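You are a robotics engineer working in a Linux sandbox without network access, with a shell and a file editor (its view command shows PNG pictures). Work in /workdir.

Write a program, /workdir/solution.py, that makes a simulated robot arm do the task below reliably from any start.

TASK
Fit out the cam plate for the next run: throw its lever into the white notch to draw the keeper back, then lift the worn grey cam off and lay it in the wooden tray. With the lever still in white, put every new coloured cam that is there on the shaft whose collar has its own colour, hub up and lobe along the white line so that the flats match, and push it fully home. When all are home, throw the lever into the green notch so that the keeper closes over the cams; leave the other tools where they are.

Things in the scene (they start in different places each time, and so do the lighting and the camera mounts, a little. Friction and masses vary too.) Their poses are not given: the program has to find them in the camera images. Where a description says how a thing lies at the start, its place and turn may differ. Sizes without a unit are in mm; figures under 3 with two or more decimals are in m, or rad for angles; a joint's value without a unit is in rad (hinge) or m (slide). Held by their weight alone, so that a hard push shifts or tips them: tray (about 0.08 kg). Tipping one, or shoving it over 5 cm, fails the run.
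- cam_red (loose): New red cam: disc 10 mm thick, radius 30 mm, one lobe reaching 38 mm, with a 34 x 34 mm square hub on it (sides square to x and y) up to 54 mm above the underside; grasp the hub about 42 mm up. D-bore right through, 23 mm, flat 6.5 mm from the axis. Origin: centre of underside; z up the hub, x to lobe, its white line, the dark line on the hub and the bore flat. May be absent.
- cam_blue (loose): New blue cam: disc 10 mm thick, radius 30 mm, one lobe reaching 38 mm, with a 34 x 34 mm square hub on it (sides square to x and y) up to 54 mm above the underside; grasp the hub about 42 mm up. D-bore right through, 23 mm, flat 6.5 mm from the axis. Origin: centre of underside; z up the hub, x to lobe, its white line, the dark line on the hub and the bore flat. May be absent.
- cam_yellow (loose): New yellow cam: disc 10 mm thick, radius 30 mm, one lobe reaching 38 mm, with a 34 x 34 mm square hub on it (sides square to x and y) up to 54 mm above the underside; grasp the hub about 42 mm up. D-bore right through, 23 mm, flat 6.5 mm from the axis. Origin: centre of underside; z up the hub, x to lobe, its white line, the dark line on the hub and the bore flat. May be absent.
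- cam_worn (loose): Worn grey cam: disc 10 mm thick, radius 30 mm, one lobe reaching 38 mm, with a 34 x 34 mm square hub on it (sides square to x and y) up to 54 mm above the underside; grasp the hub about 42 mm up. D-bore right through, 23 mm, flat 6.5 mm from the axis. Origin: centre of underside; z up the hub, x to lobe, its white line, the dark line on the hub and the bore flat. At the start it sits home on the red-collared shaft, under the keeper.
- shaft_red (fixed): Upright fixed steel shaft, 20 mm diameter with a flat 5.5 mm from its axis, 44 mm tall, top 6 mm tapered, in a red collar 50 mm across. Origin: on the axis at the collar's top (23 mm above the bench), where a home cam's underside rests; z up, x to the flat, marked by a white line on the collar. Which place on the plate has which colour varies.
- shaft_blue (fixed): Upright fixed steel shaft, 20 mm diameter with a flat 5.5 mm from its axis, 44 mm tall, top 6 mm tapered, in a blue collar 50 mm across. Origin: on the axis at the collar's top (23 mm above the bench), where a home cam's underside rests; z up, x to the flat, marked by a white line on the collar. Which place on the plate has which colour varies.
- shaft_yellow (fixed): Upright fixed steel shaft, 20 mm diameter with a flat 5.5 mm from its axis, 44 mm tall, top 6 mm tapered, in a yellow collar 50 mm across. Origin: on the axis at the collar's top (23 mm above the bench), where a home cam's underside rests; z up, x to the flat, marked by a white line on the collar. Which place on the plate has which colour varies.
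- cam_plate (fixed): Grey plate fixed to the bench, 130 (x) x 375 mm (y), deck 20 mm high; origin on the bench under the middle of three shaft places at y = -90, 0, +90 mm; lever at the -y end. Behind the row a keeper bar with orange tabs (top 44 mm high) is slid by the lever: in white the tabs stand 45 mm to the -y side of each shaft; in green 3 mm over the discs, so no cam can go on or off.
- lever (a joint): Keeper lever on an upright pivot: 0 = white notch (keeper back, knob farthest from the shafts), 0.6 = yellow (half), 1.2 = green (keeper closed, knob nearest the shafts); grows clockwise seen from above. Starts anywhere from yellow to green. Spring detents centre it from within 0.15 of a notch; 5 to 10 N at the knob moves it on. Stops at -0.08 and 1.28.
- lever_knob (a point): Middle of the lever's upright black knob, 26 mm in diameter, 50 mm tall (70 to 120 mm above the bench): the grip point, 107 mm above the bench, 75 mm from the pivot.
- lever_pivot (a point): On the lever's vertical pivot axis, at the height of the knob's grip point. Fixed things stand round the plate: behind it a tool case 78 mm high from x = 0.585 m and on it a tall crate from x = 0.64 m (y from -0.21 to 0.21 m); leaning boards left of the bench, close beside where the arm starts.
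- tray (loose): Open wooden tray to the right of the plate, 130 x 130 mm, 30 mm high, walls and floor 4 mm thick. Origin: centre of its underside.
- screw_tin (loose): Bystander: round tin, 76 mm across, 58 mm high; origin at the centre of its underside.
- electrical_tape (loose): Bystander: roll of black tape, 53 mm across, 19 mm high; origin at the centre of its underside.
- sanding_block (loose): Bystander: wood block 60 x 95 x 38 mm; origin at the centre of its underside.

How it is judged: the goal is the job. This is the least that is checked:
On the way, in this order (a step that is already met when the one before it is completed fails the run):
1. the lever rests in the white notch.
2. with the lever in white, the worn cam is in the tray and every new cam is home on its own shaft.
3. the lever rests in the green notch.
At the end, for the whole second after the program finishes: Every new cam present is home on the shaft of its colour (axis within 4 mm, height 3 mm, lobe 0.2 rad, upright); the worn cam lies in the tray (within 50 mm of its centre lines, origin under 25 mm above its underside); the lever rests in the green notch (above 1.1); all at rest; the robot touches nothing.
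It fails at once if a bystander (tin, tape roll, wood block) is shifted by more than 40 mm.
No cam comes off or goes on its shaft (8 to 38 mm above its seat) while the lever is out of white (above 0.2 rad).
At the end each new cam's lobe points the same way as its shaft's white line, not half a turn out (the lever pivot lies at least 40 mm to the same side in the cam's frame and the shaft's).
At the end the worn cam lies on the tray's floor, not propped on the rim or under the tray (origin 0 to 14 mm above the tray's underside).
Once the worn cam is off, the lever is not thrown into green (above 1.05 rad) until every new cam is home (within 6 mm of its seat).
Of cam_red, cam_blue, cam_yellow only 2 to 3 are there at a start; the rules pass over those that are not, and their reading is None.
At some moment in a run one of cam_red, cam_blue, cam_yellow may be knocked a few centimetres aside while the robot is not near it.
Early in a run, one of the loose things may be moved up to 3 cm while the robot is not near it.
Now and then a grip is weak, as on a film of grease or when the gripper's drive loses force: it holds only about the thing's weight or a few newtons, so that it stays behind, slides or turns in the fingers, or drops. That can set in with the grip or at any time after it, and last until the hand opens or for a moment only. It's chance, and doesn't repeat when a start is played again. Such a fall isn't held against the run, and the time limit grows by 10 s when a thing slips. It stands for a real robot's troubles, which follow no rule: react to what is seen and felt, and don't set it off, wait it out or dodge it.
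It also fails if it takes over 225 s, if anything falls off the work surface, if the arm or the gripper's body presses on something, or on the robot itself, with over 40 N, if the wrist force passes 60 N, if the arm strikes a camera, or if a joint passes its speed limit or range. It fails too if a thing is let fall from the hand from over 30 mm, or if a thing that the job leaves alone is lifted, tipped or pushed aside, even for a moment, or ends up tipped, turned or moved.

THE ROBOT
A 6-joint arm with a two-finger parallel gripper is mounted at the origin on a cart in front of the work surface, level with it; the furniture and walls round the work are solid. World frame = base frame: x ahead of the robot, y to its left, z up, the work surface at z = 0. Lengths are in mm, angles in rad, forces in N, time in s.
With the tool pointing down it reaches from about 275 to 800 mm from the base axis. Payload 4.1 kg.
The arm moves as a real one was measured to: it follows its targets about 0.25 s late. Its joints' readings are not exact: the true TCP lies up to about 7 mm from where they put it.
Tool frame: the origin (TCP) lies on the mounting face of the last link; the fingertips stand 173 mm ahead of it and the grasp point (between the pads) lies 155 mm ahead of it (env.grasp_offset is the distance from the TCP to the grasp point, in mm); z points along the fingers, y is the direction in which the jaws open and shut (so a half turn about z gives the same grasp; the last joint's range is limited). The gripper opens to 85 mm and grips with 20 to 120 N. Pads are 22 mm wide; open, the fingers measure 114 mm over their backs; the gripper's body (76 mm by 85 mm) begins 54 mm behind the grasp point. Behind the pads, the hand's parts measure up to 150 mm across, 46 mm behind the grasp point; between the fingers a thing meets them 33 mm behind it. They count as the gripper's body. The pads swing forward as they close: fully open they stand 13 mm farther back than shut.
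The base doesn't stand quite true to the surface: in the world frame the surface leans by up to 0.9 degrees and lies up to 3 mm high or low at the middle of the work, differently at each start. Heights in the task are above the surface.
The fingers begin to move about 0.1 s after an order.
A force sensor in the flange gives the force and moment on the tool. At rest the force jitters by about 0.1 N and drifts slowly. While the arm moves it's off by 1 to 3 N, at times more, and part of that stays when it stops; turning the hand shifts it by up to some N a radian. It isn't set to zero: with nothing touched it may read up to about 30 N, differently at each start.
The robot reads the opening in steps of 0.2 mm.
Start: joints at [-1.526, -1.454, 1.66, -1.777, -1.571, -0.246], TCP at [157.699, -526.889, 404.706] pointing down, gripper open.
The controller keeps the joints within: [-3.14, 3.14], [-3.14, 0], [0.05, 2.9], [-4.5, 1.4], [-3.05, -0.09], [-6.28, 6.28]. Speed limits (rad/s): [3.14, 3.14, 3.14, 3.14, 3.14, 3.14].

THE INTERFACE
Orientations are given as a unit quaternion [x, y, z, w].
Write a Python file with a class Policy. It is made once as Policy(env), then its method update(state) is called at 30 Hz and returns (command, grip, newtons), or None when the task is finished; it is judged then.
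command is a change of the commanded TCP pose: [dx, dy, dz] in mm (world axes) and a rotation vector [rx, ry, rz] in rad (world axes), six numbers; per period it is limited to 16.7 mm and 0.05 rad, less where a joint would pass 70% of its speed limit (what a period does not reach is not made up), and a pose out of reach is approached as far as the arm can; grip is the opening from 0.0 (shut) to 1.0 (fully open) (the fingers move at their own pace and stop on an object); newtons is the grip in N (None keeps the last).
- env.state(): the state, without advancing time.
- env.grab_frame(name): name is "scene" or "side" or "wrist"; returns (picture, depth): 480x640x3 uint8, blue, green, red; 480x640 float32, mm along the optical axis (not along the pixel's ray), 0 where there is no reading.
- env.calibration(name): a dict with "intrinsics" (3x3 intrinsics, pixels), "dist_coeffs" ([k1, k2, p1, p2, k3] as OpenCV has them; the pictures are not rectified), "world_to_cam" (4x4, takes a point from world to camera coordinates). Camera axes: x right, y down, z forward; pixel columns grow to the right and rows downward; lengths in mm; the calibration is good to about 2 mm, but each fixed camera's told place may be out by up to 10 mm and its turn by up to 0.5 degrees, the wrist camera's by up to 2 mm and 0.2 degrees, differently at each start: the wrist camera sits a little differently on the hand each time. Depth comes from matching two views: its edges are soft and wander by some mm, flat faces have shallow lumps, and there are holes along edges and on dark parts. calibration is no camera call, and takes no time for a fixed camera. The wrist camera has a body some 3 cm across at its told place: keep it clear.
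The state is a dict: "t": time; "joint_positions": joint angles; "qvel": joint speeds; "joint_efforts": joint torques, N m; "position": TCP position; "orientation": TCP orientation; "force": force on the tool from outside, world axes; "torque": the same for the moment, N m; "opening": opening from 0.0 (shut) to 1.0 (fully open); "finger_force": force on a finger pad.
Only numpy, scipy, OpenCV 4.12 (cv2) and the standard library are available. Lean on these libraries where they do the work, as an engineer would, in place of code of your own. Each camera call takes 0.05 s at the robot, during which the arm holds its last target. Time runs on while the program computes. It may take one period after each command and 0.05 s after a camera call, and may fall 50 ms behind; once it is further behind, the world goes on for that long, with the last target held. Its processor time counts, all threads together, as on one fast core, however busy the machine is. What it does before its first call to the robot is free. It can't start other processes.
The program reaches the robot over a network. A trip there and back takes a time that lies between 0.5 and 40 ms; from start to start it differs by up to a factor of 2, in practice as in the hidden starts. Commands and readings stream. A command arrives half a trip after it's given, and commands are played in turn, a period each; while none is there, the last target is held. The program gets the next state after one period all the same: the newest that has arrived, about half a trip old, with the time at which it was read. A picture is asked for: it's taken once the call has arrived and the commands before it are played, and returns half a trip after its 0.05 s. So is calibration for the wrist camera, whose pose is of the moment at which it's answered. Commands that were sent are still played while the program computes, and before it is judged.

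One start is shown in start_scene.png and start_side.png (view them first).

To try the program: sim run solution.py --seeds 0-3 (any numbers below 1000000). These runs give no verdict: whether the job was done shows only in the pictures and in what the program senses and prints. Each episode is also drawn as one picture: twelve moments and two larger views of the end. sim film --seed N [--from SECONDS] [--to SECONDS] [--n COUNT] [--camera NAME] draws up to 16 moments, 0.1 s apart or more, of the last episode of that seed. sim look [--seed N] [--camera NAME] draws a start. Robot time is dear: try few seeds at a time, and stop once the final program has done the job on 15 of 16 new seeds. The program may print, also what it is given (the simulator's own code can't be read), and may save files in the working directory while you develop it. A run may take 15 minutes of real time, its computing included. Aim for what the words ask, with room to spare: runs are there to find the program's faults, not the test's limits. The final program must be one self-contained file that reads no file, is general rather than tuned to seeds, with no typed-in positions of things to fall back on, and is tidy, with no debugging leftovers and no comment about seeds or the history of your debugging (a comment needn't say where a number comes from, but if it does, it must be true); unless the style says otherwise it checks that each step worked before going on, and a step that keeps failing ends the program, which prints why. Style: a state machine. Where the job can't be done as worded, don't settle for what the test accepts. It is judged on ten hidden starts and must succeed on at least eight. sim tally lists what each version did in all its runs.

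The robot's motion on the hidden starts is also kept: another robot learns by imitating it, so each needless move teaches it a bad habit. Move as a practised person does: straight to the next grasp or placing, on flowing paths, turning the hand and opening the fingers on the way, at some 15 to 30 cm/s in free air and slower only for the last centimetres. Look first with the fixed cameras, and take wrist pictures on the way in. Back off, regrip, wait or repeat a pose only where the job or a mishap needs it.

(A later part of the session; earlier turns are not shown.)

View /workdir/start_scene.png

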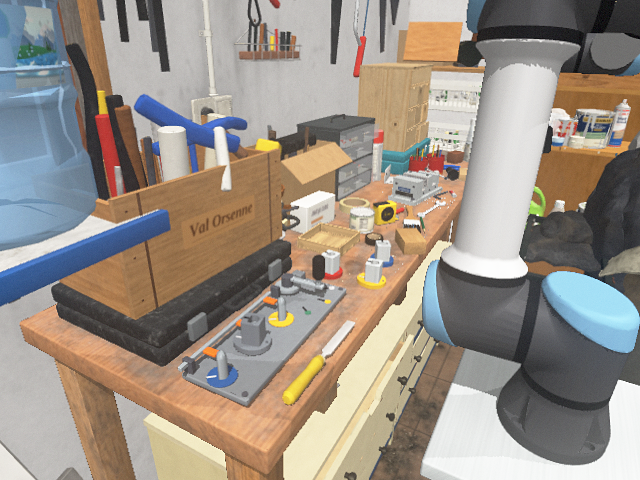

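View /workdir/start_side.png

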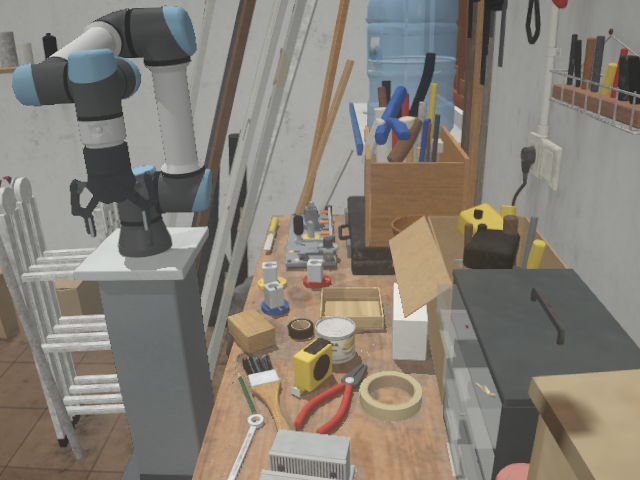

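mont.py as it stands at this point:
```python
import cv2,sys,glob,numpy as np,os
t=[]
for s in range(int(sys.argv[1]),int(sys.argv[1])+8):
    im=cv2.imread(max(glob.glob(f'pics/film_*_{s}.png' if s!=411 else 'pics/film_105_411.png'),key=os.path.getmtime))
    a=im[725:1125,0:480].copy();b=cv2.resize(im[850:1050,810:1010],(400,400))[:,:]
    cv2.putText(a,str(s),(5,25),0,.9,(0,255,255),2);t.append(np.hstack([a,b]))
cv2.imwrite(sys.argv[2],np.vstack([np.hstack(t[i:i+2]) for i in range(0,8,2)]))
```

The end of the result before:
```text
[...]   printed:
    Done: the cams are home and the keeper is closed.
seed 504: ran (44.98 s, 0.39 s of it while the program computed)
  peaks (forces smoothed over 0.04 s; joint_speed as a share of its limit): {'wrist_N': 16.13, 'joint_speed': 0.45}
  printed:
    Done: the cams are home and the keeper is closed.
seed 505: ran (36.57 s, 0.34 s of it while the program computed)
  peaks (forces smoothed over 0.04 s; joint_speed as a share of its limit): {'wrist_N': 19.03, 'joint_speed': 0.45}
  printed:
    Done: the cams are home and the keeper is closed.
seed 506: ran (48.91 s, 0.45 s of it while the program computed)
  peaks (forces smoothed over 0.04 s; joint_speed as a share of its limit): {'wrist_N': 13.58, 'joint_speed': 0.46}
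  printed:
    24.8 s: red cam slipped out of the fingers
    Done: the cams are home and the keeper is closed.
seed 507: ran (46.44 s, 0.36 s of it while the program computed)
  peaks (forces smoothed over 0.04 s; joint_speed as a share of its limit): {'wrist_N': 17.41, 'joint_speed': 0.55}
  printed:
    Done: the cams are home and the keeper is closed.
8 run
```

```bash
cd /workdir && sim run solution.py --seeds 508-515 2>&1 | grep -v drawn; python3 mont.py 500 a.png; python3 mont.py 508 b.png; sim tally | tail -30
```

View /workdir/a.png

View /workdir/b.png

```text
seed 508: ran (32.05 s, 0.35 s of it while the program computed)
  peaks (forces smoothed over 0.04 s; joint_speed as a share of its limit): {'wrist_N': 18.68, 'joint_speed': 0.51}
  printed:
    8.6 s: worn cam slipped out of the fingers
    19.0 s: red cam missed
    21.9 s: red cam missed
    24.9 s: red cam missed
    27.8 s: red cam missed
    Stopped in 'pick': red cam missed, 5 times
seed 509: ran (39.68 s, 0.33 s of it while the program computed)
  peaks (forces smoothed over 0.04 s; joint_speed as a share of its limit): {'wrist_N': 16.02, 'joint_speed': 0.48}
  printed:
    Done: the cams are home and the keeper is closed.
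seed 510: ran (45.03 s, 0.34 s of it while the program computed)
  peaks (forces smoothed over 0.04 s; joint_speed as a share of its limit): {'wrist_N': 18.67, 'joint_speed': 0.45}
  printed:
    Done: the cams are home and the keeper is closed.
seed 511: ran (46.78 s, 0.33 s of it while the program computed)
  peaks (forces smoothed over 0.04 s; joint_speed as a share of its limit): {'wrist_N': 14.2, 'joint_speed': 0.55}
  printed:
    Done: the cams are home and the keeper is closed.
seed 512: ran (46.27 s, 0.16 s of it while the program computed)
  peaks (forces smoothed over 0.04 s; joint_speed as a share of its limit): {'wrist_N': 10.38, 'joint_speed': 0.54}
  printed:
    Done: the cams are home and the keeper is closed.
seed 513: ran (46.84 s, 0.57 s of it while the program computed)
  peaks (forces smoothed over 0.04 s; joint_speed as a share of its limit): {'wrist_N': 17.21, 'joint_speed': 0.46}
  printed:
    Done: the cams are home and the keeper is closed.
seed 514: ran (47.27 s, 0.44 s of it while the program computed)
  peaks (forces smoothed over 0.04 s; joint_speed as a share of its limit): {'wrist_N': 21.01, 'joint_speed': 0.57}
  printed:
    Done: the cams are home and the keeper is closed.
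seed 515: ran (38.85 s, 0.28 s of it while the program computed)
  peaks (forces smoothed over 0.04 s; joint_speed as a share of its limit): {'wrist_N': 10.49, 'joint_speed': 0.47}
  printed:
    Done: the cams are home and the keeper is closed.
8 run
versions 1-5: 23 runs
version 6, dev.py: 2 runs, on seeds 9,11; peak wrist force 16 N, highest fall 0 mm, largest shift of a thing to be left alone 0 mm
version 7, drop.py: 4 runs, on seeds 20-23; peak wrist force 19 N, highest fall 93 mm, largest shift of a thing to be left alone 2 mm
version 8, drop.py: 3 runs, on seeds 20,22-23; peak wrist force 60 N, highest fall 686 mm, largest shift of a thing to be left alone 46 mm
version 9, drop.py: 4 runs, on seeds 20,24-26; peak wrist force 41 N, highest fall 807 mm, largest shift of a thing to be left alone 0 mm
version 10, drop.py: 4 runs, on seeds 24-25,27-28; peak wrist force 42 N, highest fall 693 mm, largest shift of a thing to be left alone 2 mm
version 11, dev.py: 8 runs, on seeds 100-107; peak wrist force 50 N, highest fall 0 mm, largest shift of a thing to be left alone 0 mm
version 12, grab.py: 32 runs, on seeds 104,200-230; peak wrist force 0 N, highest fall 0 mm, largest shift of a thing to be left alone 0 mm
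version 13, dev.py: 8 runs, on seeds 104,201,224,230,300-303; peak wrist force 61 N, highest fall 0 mm, largest shift of a thing to be left alone 0 mm
version 14, dev.py: 1 runs, on seeds 300; peak wrist force 22 N, highest fall 0 mm, largest shift of a thing to be left alone 0 mm
version 15, hard.py: 1 runs, on seeds 300; peak wrist force 54 N, highest fall 0 mm, largest shift of a thing to be left alone 0 mm
version 16, solution.py: 16 runs, on seeds 400-415; peak wrist force 21 N, highest fall 10 mm, largest shift of a thing to be left alone 0 mm
version 17, solution.py as it stands: 16 runs, on seeds 500-515; peak wrist force 21 N, highest fall 0 mm, largest shift of a thing to be left alone 0 mm
```

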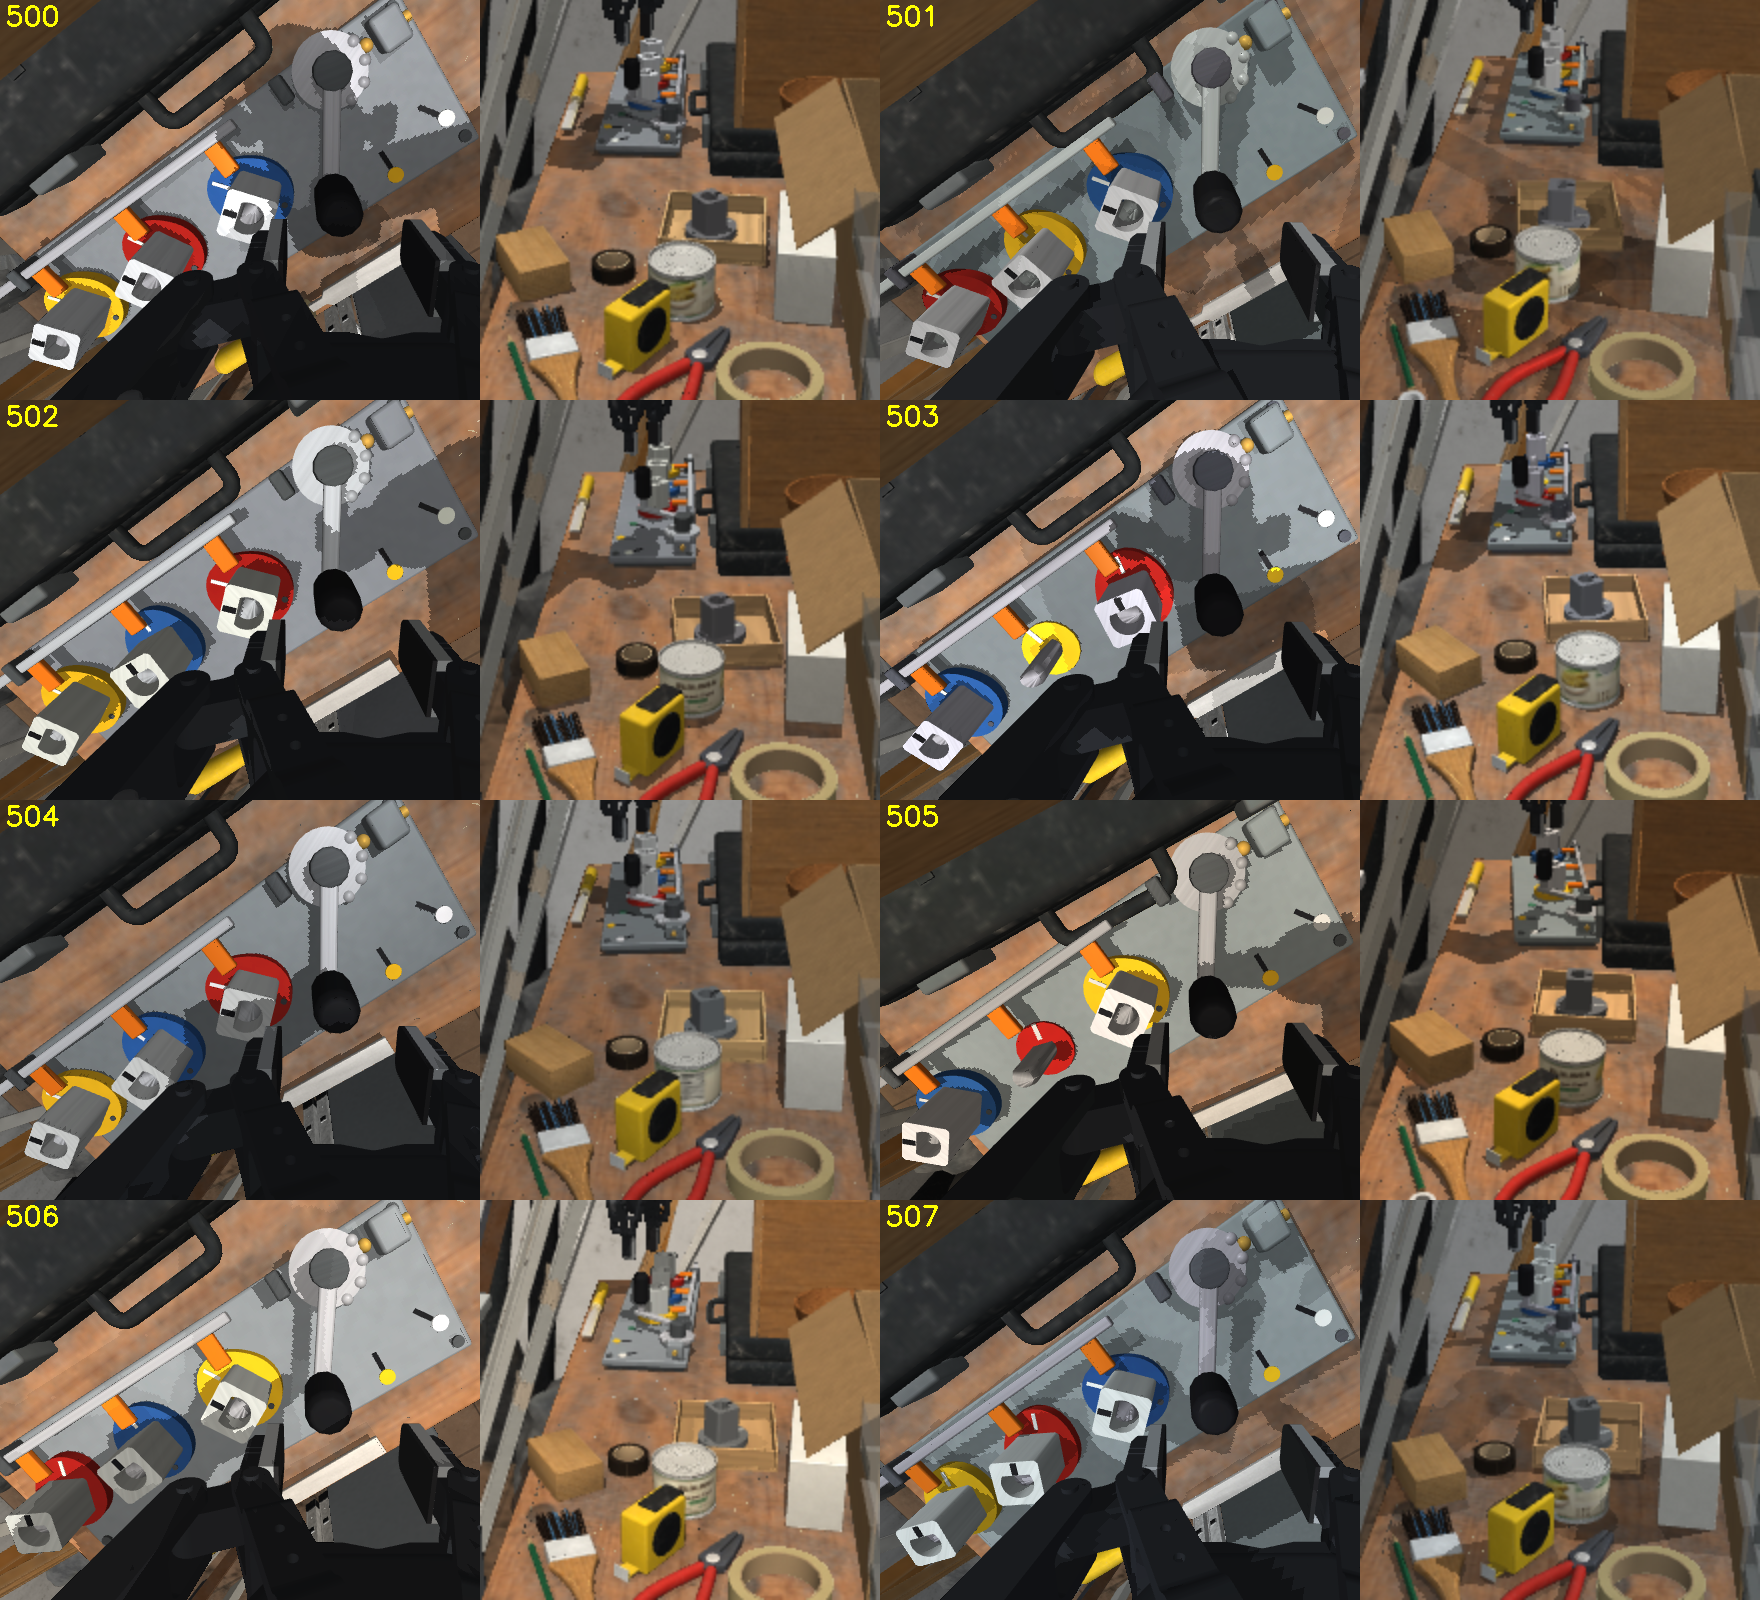

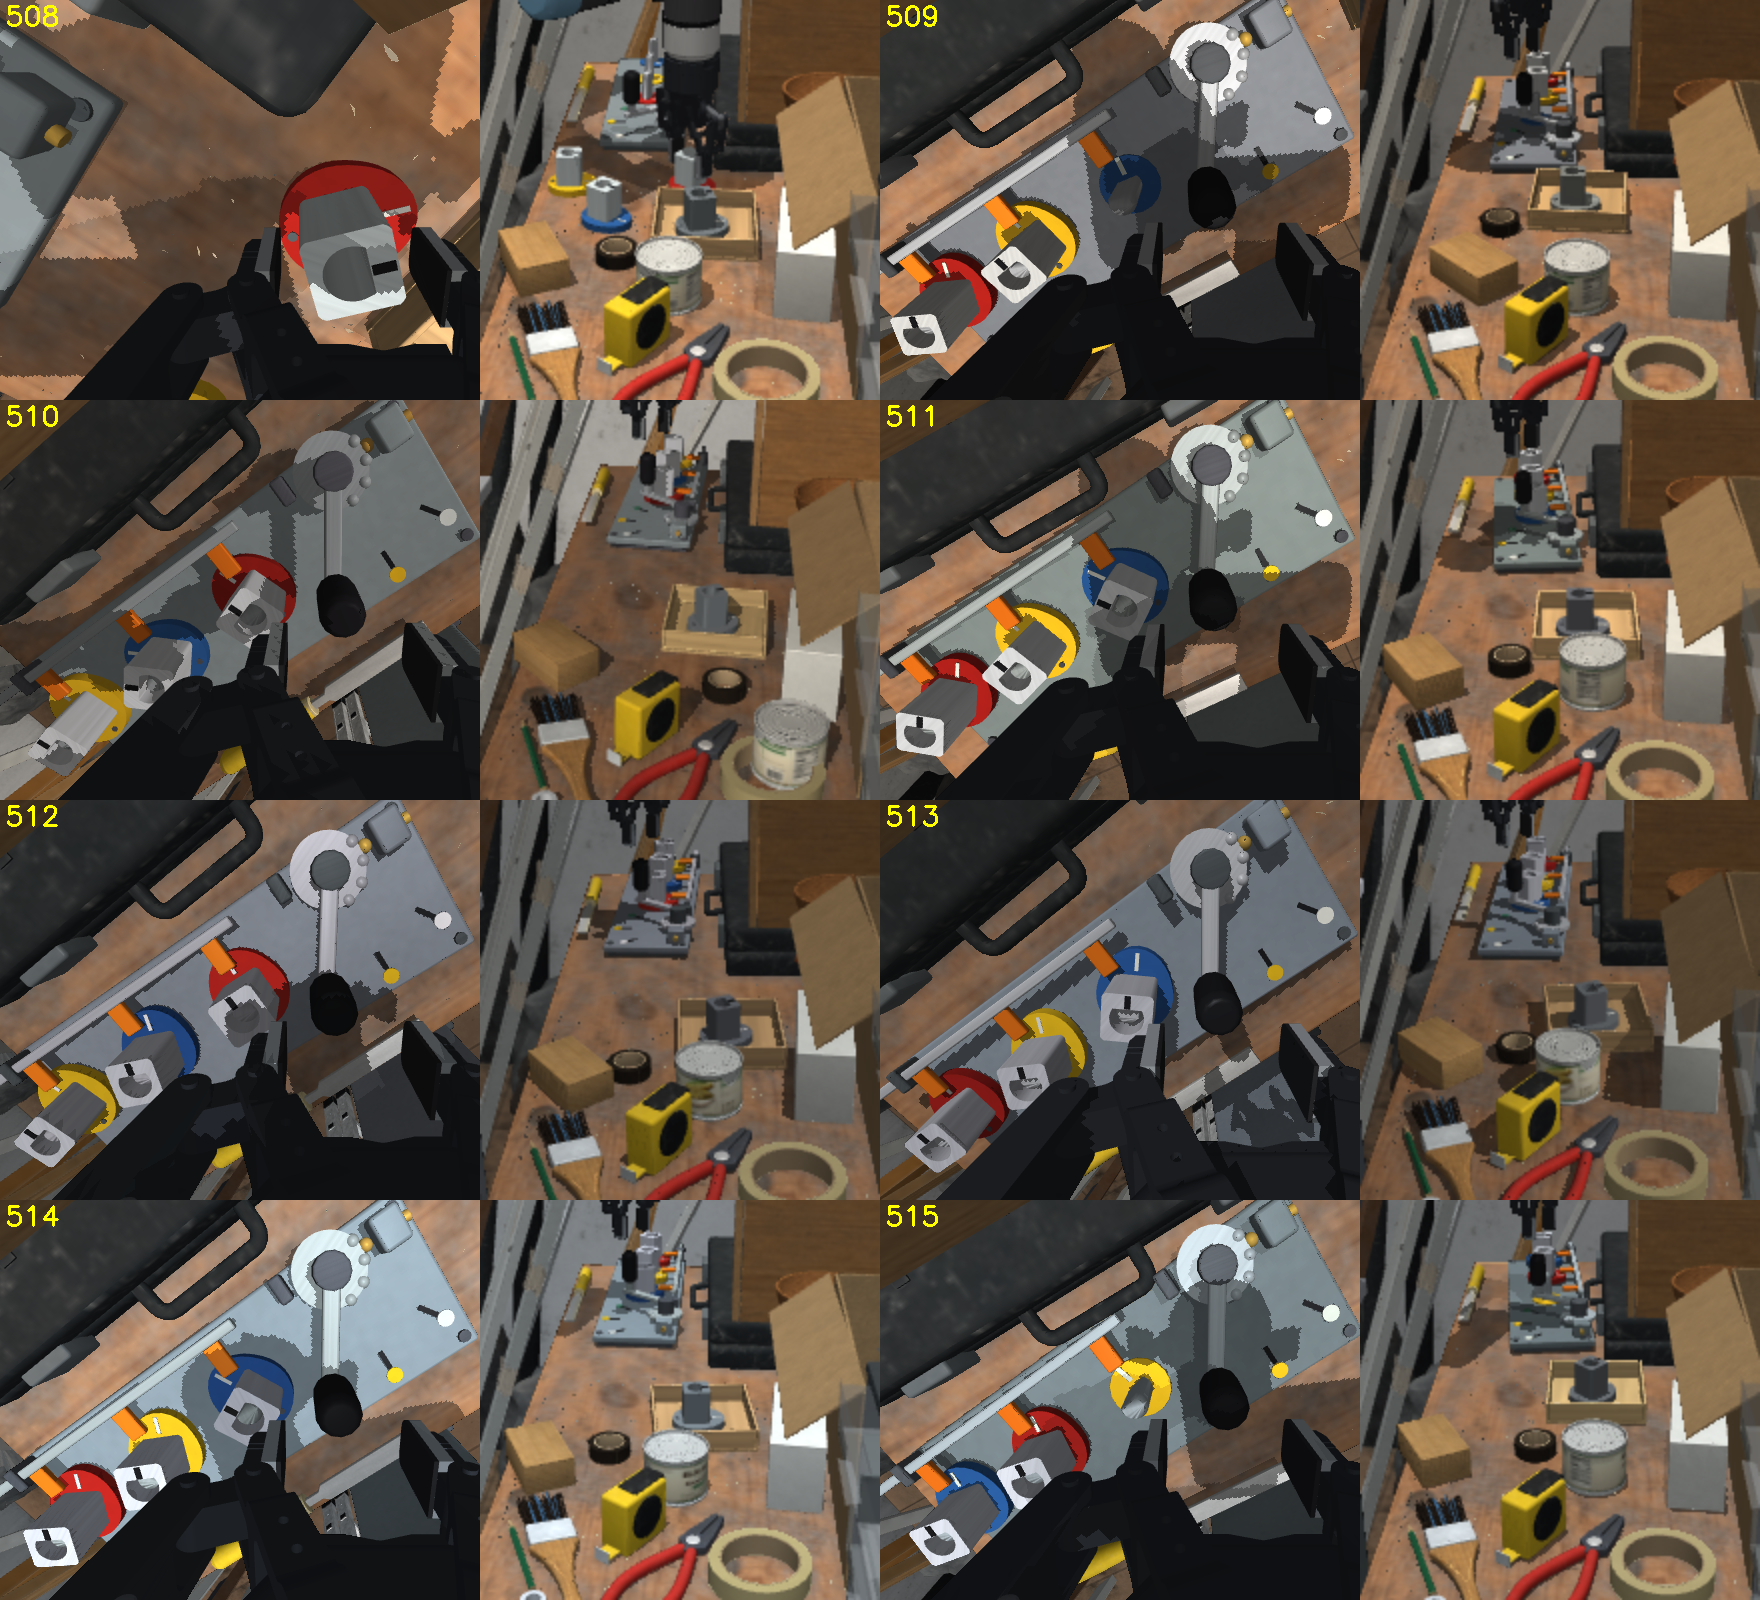

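```bash
cd /workdir && sim film --seed 508 --from 16.5 --to 22.5 --n 16 --camera wrist; sim film --seed 508 --from 19 --to 22 --n 12 --camera side
```

```text
picture: /workdir/pics/part_10_508.png
picture: /workdir/pics/part_11_508.png
```

View /workdir/pics/part_10_508.png

View /workdir/pics/part_11_508.png

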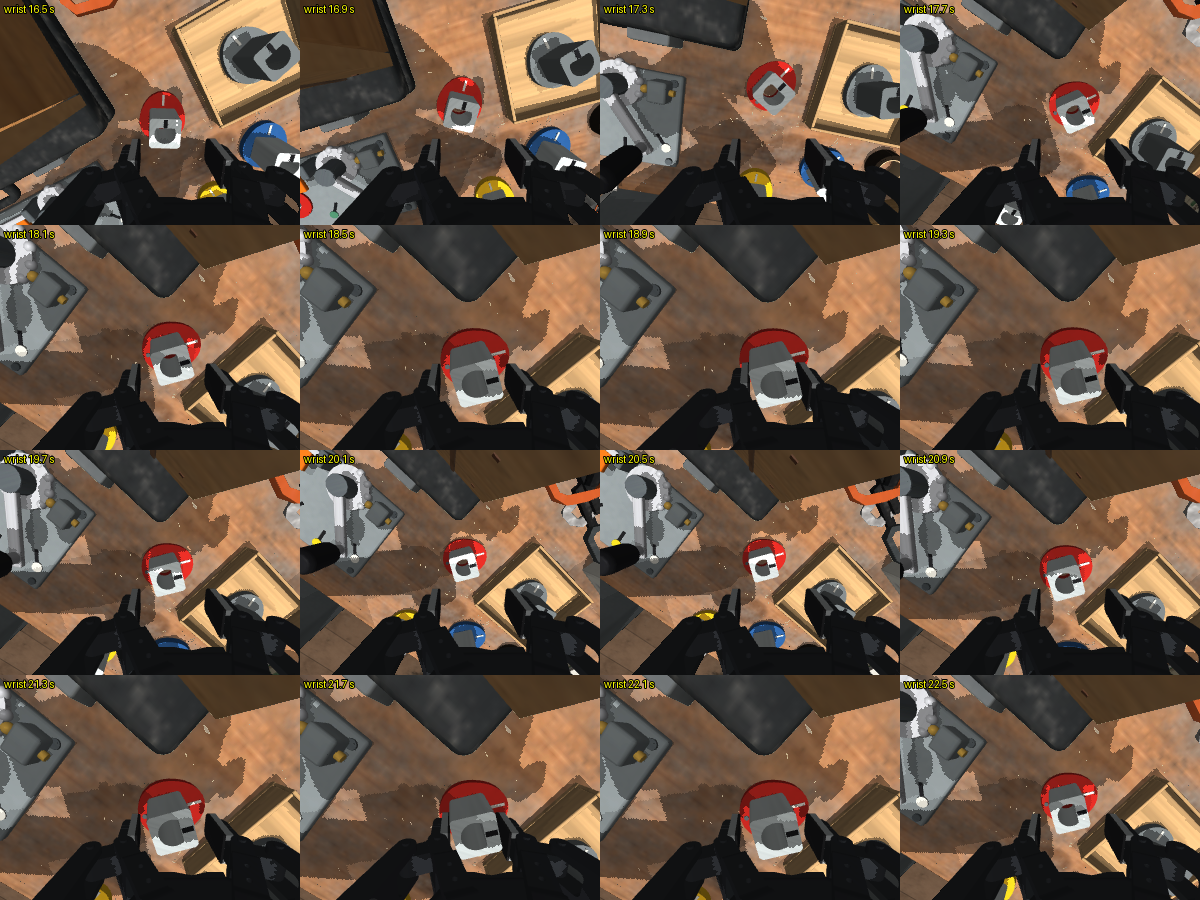

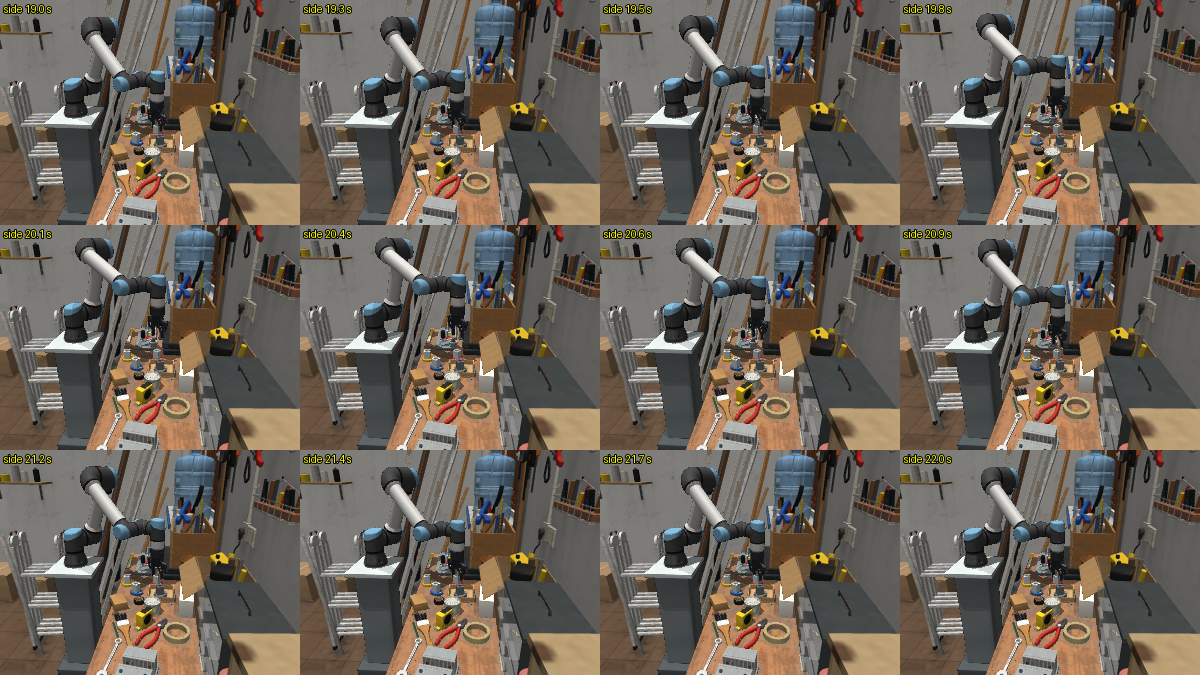

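```bash
cd /workdir && python3 - <<'E'
import pickle,glob,numpy as np
for fn in sorted(glob.glob('d/r*.pkl')):
    L=pickle.load(open(fn,'rb'))['log']
    step=np.linalg.norm(np.diff(L[:,10:13],axis=0),axis=1); dy=np.diff(L[:,10])
    lost=np.sum(np.sign(dy)*np.maximum(step-.05,0))
    e=(L[-1,10]-L[-1,4]+np.pi)%(2*np.pi)-np.pi
    print(fn[-13:-4],'max step %.3f  clipped %.3f  end cmd-actual %.3f'%(step.max(),lost,e))
E
cat p1.py p2.py | cmp - solution.py && sim tally | tail -1
```

```text
218876184 max step 0.044  clipped 0.000  end cmd-actual -0.000
219178913 max step 0.041  clipped 0.000  end cmd-actual -0.000
219183194 max step 0.041  clipped 0.000  end cmd-actual -0.000
219187908 max step 0.041  clipped 0.000  end cmd-actual -0.000
219201362 max step 0.042  clipped 0.000  end cmd-actual -0.000
219468713 max step 0.042  clipped 0.000  end cmd-actual -0.000
219483581 max step 0.042  clipped 0.000  end cmd-actual -0.000
219493471 max step 0.041  clipped 0.000  end cmd-actual -0.000
219525082 max step 0.041  clipped 0.000  end cmd-actual -0.000
219603262 max step 0.042  clipped 0.000  end cmd-actual -0.000
219614369 max step 0.042  clipped 0.000  end cmd-actual -0.000
219654395 max step 0.041  clipped 0.000  end cmd-actual -0.000
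219662276 max step 0.041  clipped 0.000  end cmd-actual -0.000
220019039 max step 0.042  clipped 0.000  end cmd-actual -0.000
220039914 max step 0.041  clipped 0.000  end cmd-actual -0.000
220132151 max step 0.042  clipped 0.000  end cmd-actual -0.000
220134361 max step 0.041  clipped 0.000  end cmd-actual -0.000
220424594 max step 0.042  clipped 0.000  end cmd-actual -0.000
220803048 max step 0.042  clipped 0.000  end cmd-actual -0.000
220840131 max step 0.042  clipped 0.000  end cmd-actual -0.000
220894019 max step 0.043  clipped 0.000  end cmd-actual -0.000
221132663 max step 0.041  clipped 0.000  end cmd-actual -0.000
221258089 max step 0.042  clipped 0.000  end cmd-actual -0.000
221269093 max step 0.042  clipped 0.000  end cmd-actual -0.000
221416924 max step 0.041  clipped 0.000  end cmd-actual -0.000
221433824 max step 0.041  clipped 0.000  end cmd-actual -0.000
221437597 max step 0.042  clipped 0.000  end cmd-actual -0.000
221478653 max step 0.042  clipped 0.000  end cmd-actual -0.000
221533392 max step 0.042  clipped 0.000  end cmd-actual -0.000
221553514 max step 0.041  clipped 0.000  end cmd-actual -0.000
221570105 max step 0.041  clipped 0.000  end cmd-actual -0.000
221932573 max step 0.042  clipped 0.000  end cmd-actual -0.000
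221947884 max step 0.040  clipped 0.000  end cmd-actual -0.000
221977031 max step 0.041  clipped 0.000  end cmd-actual -0.000
221985432 max step 0.042  clipped 0.000  end cmd-actual -0.000
222034999 max step 0.042  clipped 0.000  end cmd-actual -0.000
222088058 max step 0.041  clipped 0.000  end cmd-actual -0.000
222128385 max step 0.041  clipped 0.000  end cmd-actual -0.000
222231633 max step 0.041  clipped 0.000  end cmd-actual 0.000
222345252 max step 0.041  clipped 0.000  end cmd-actual -0.000
222428995 max step 0.041  clipped 0.000  end cmd-actual 0.000
222527931 max step 0.041  clipped 0.000  end cmd-actual -0.000
version 17, solution.py as it stands: 16 runs, on seeds 500-515; peak wrist force 21 N, highest fall 0 mm, largest shift of a thing to be left alone 0 mm
```

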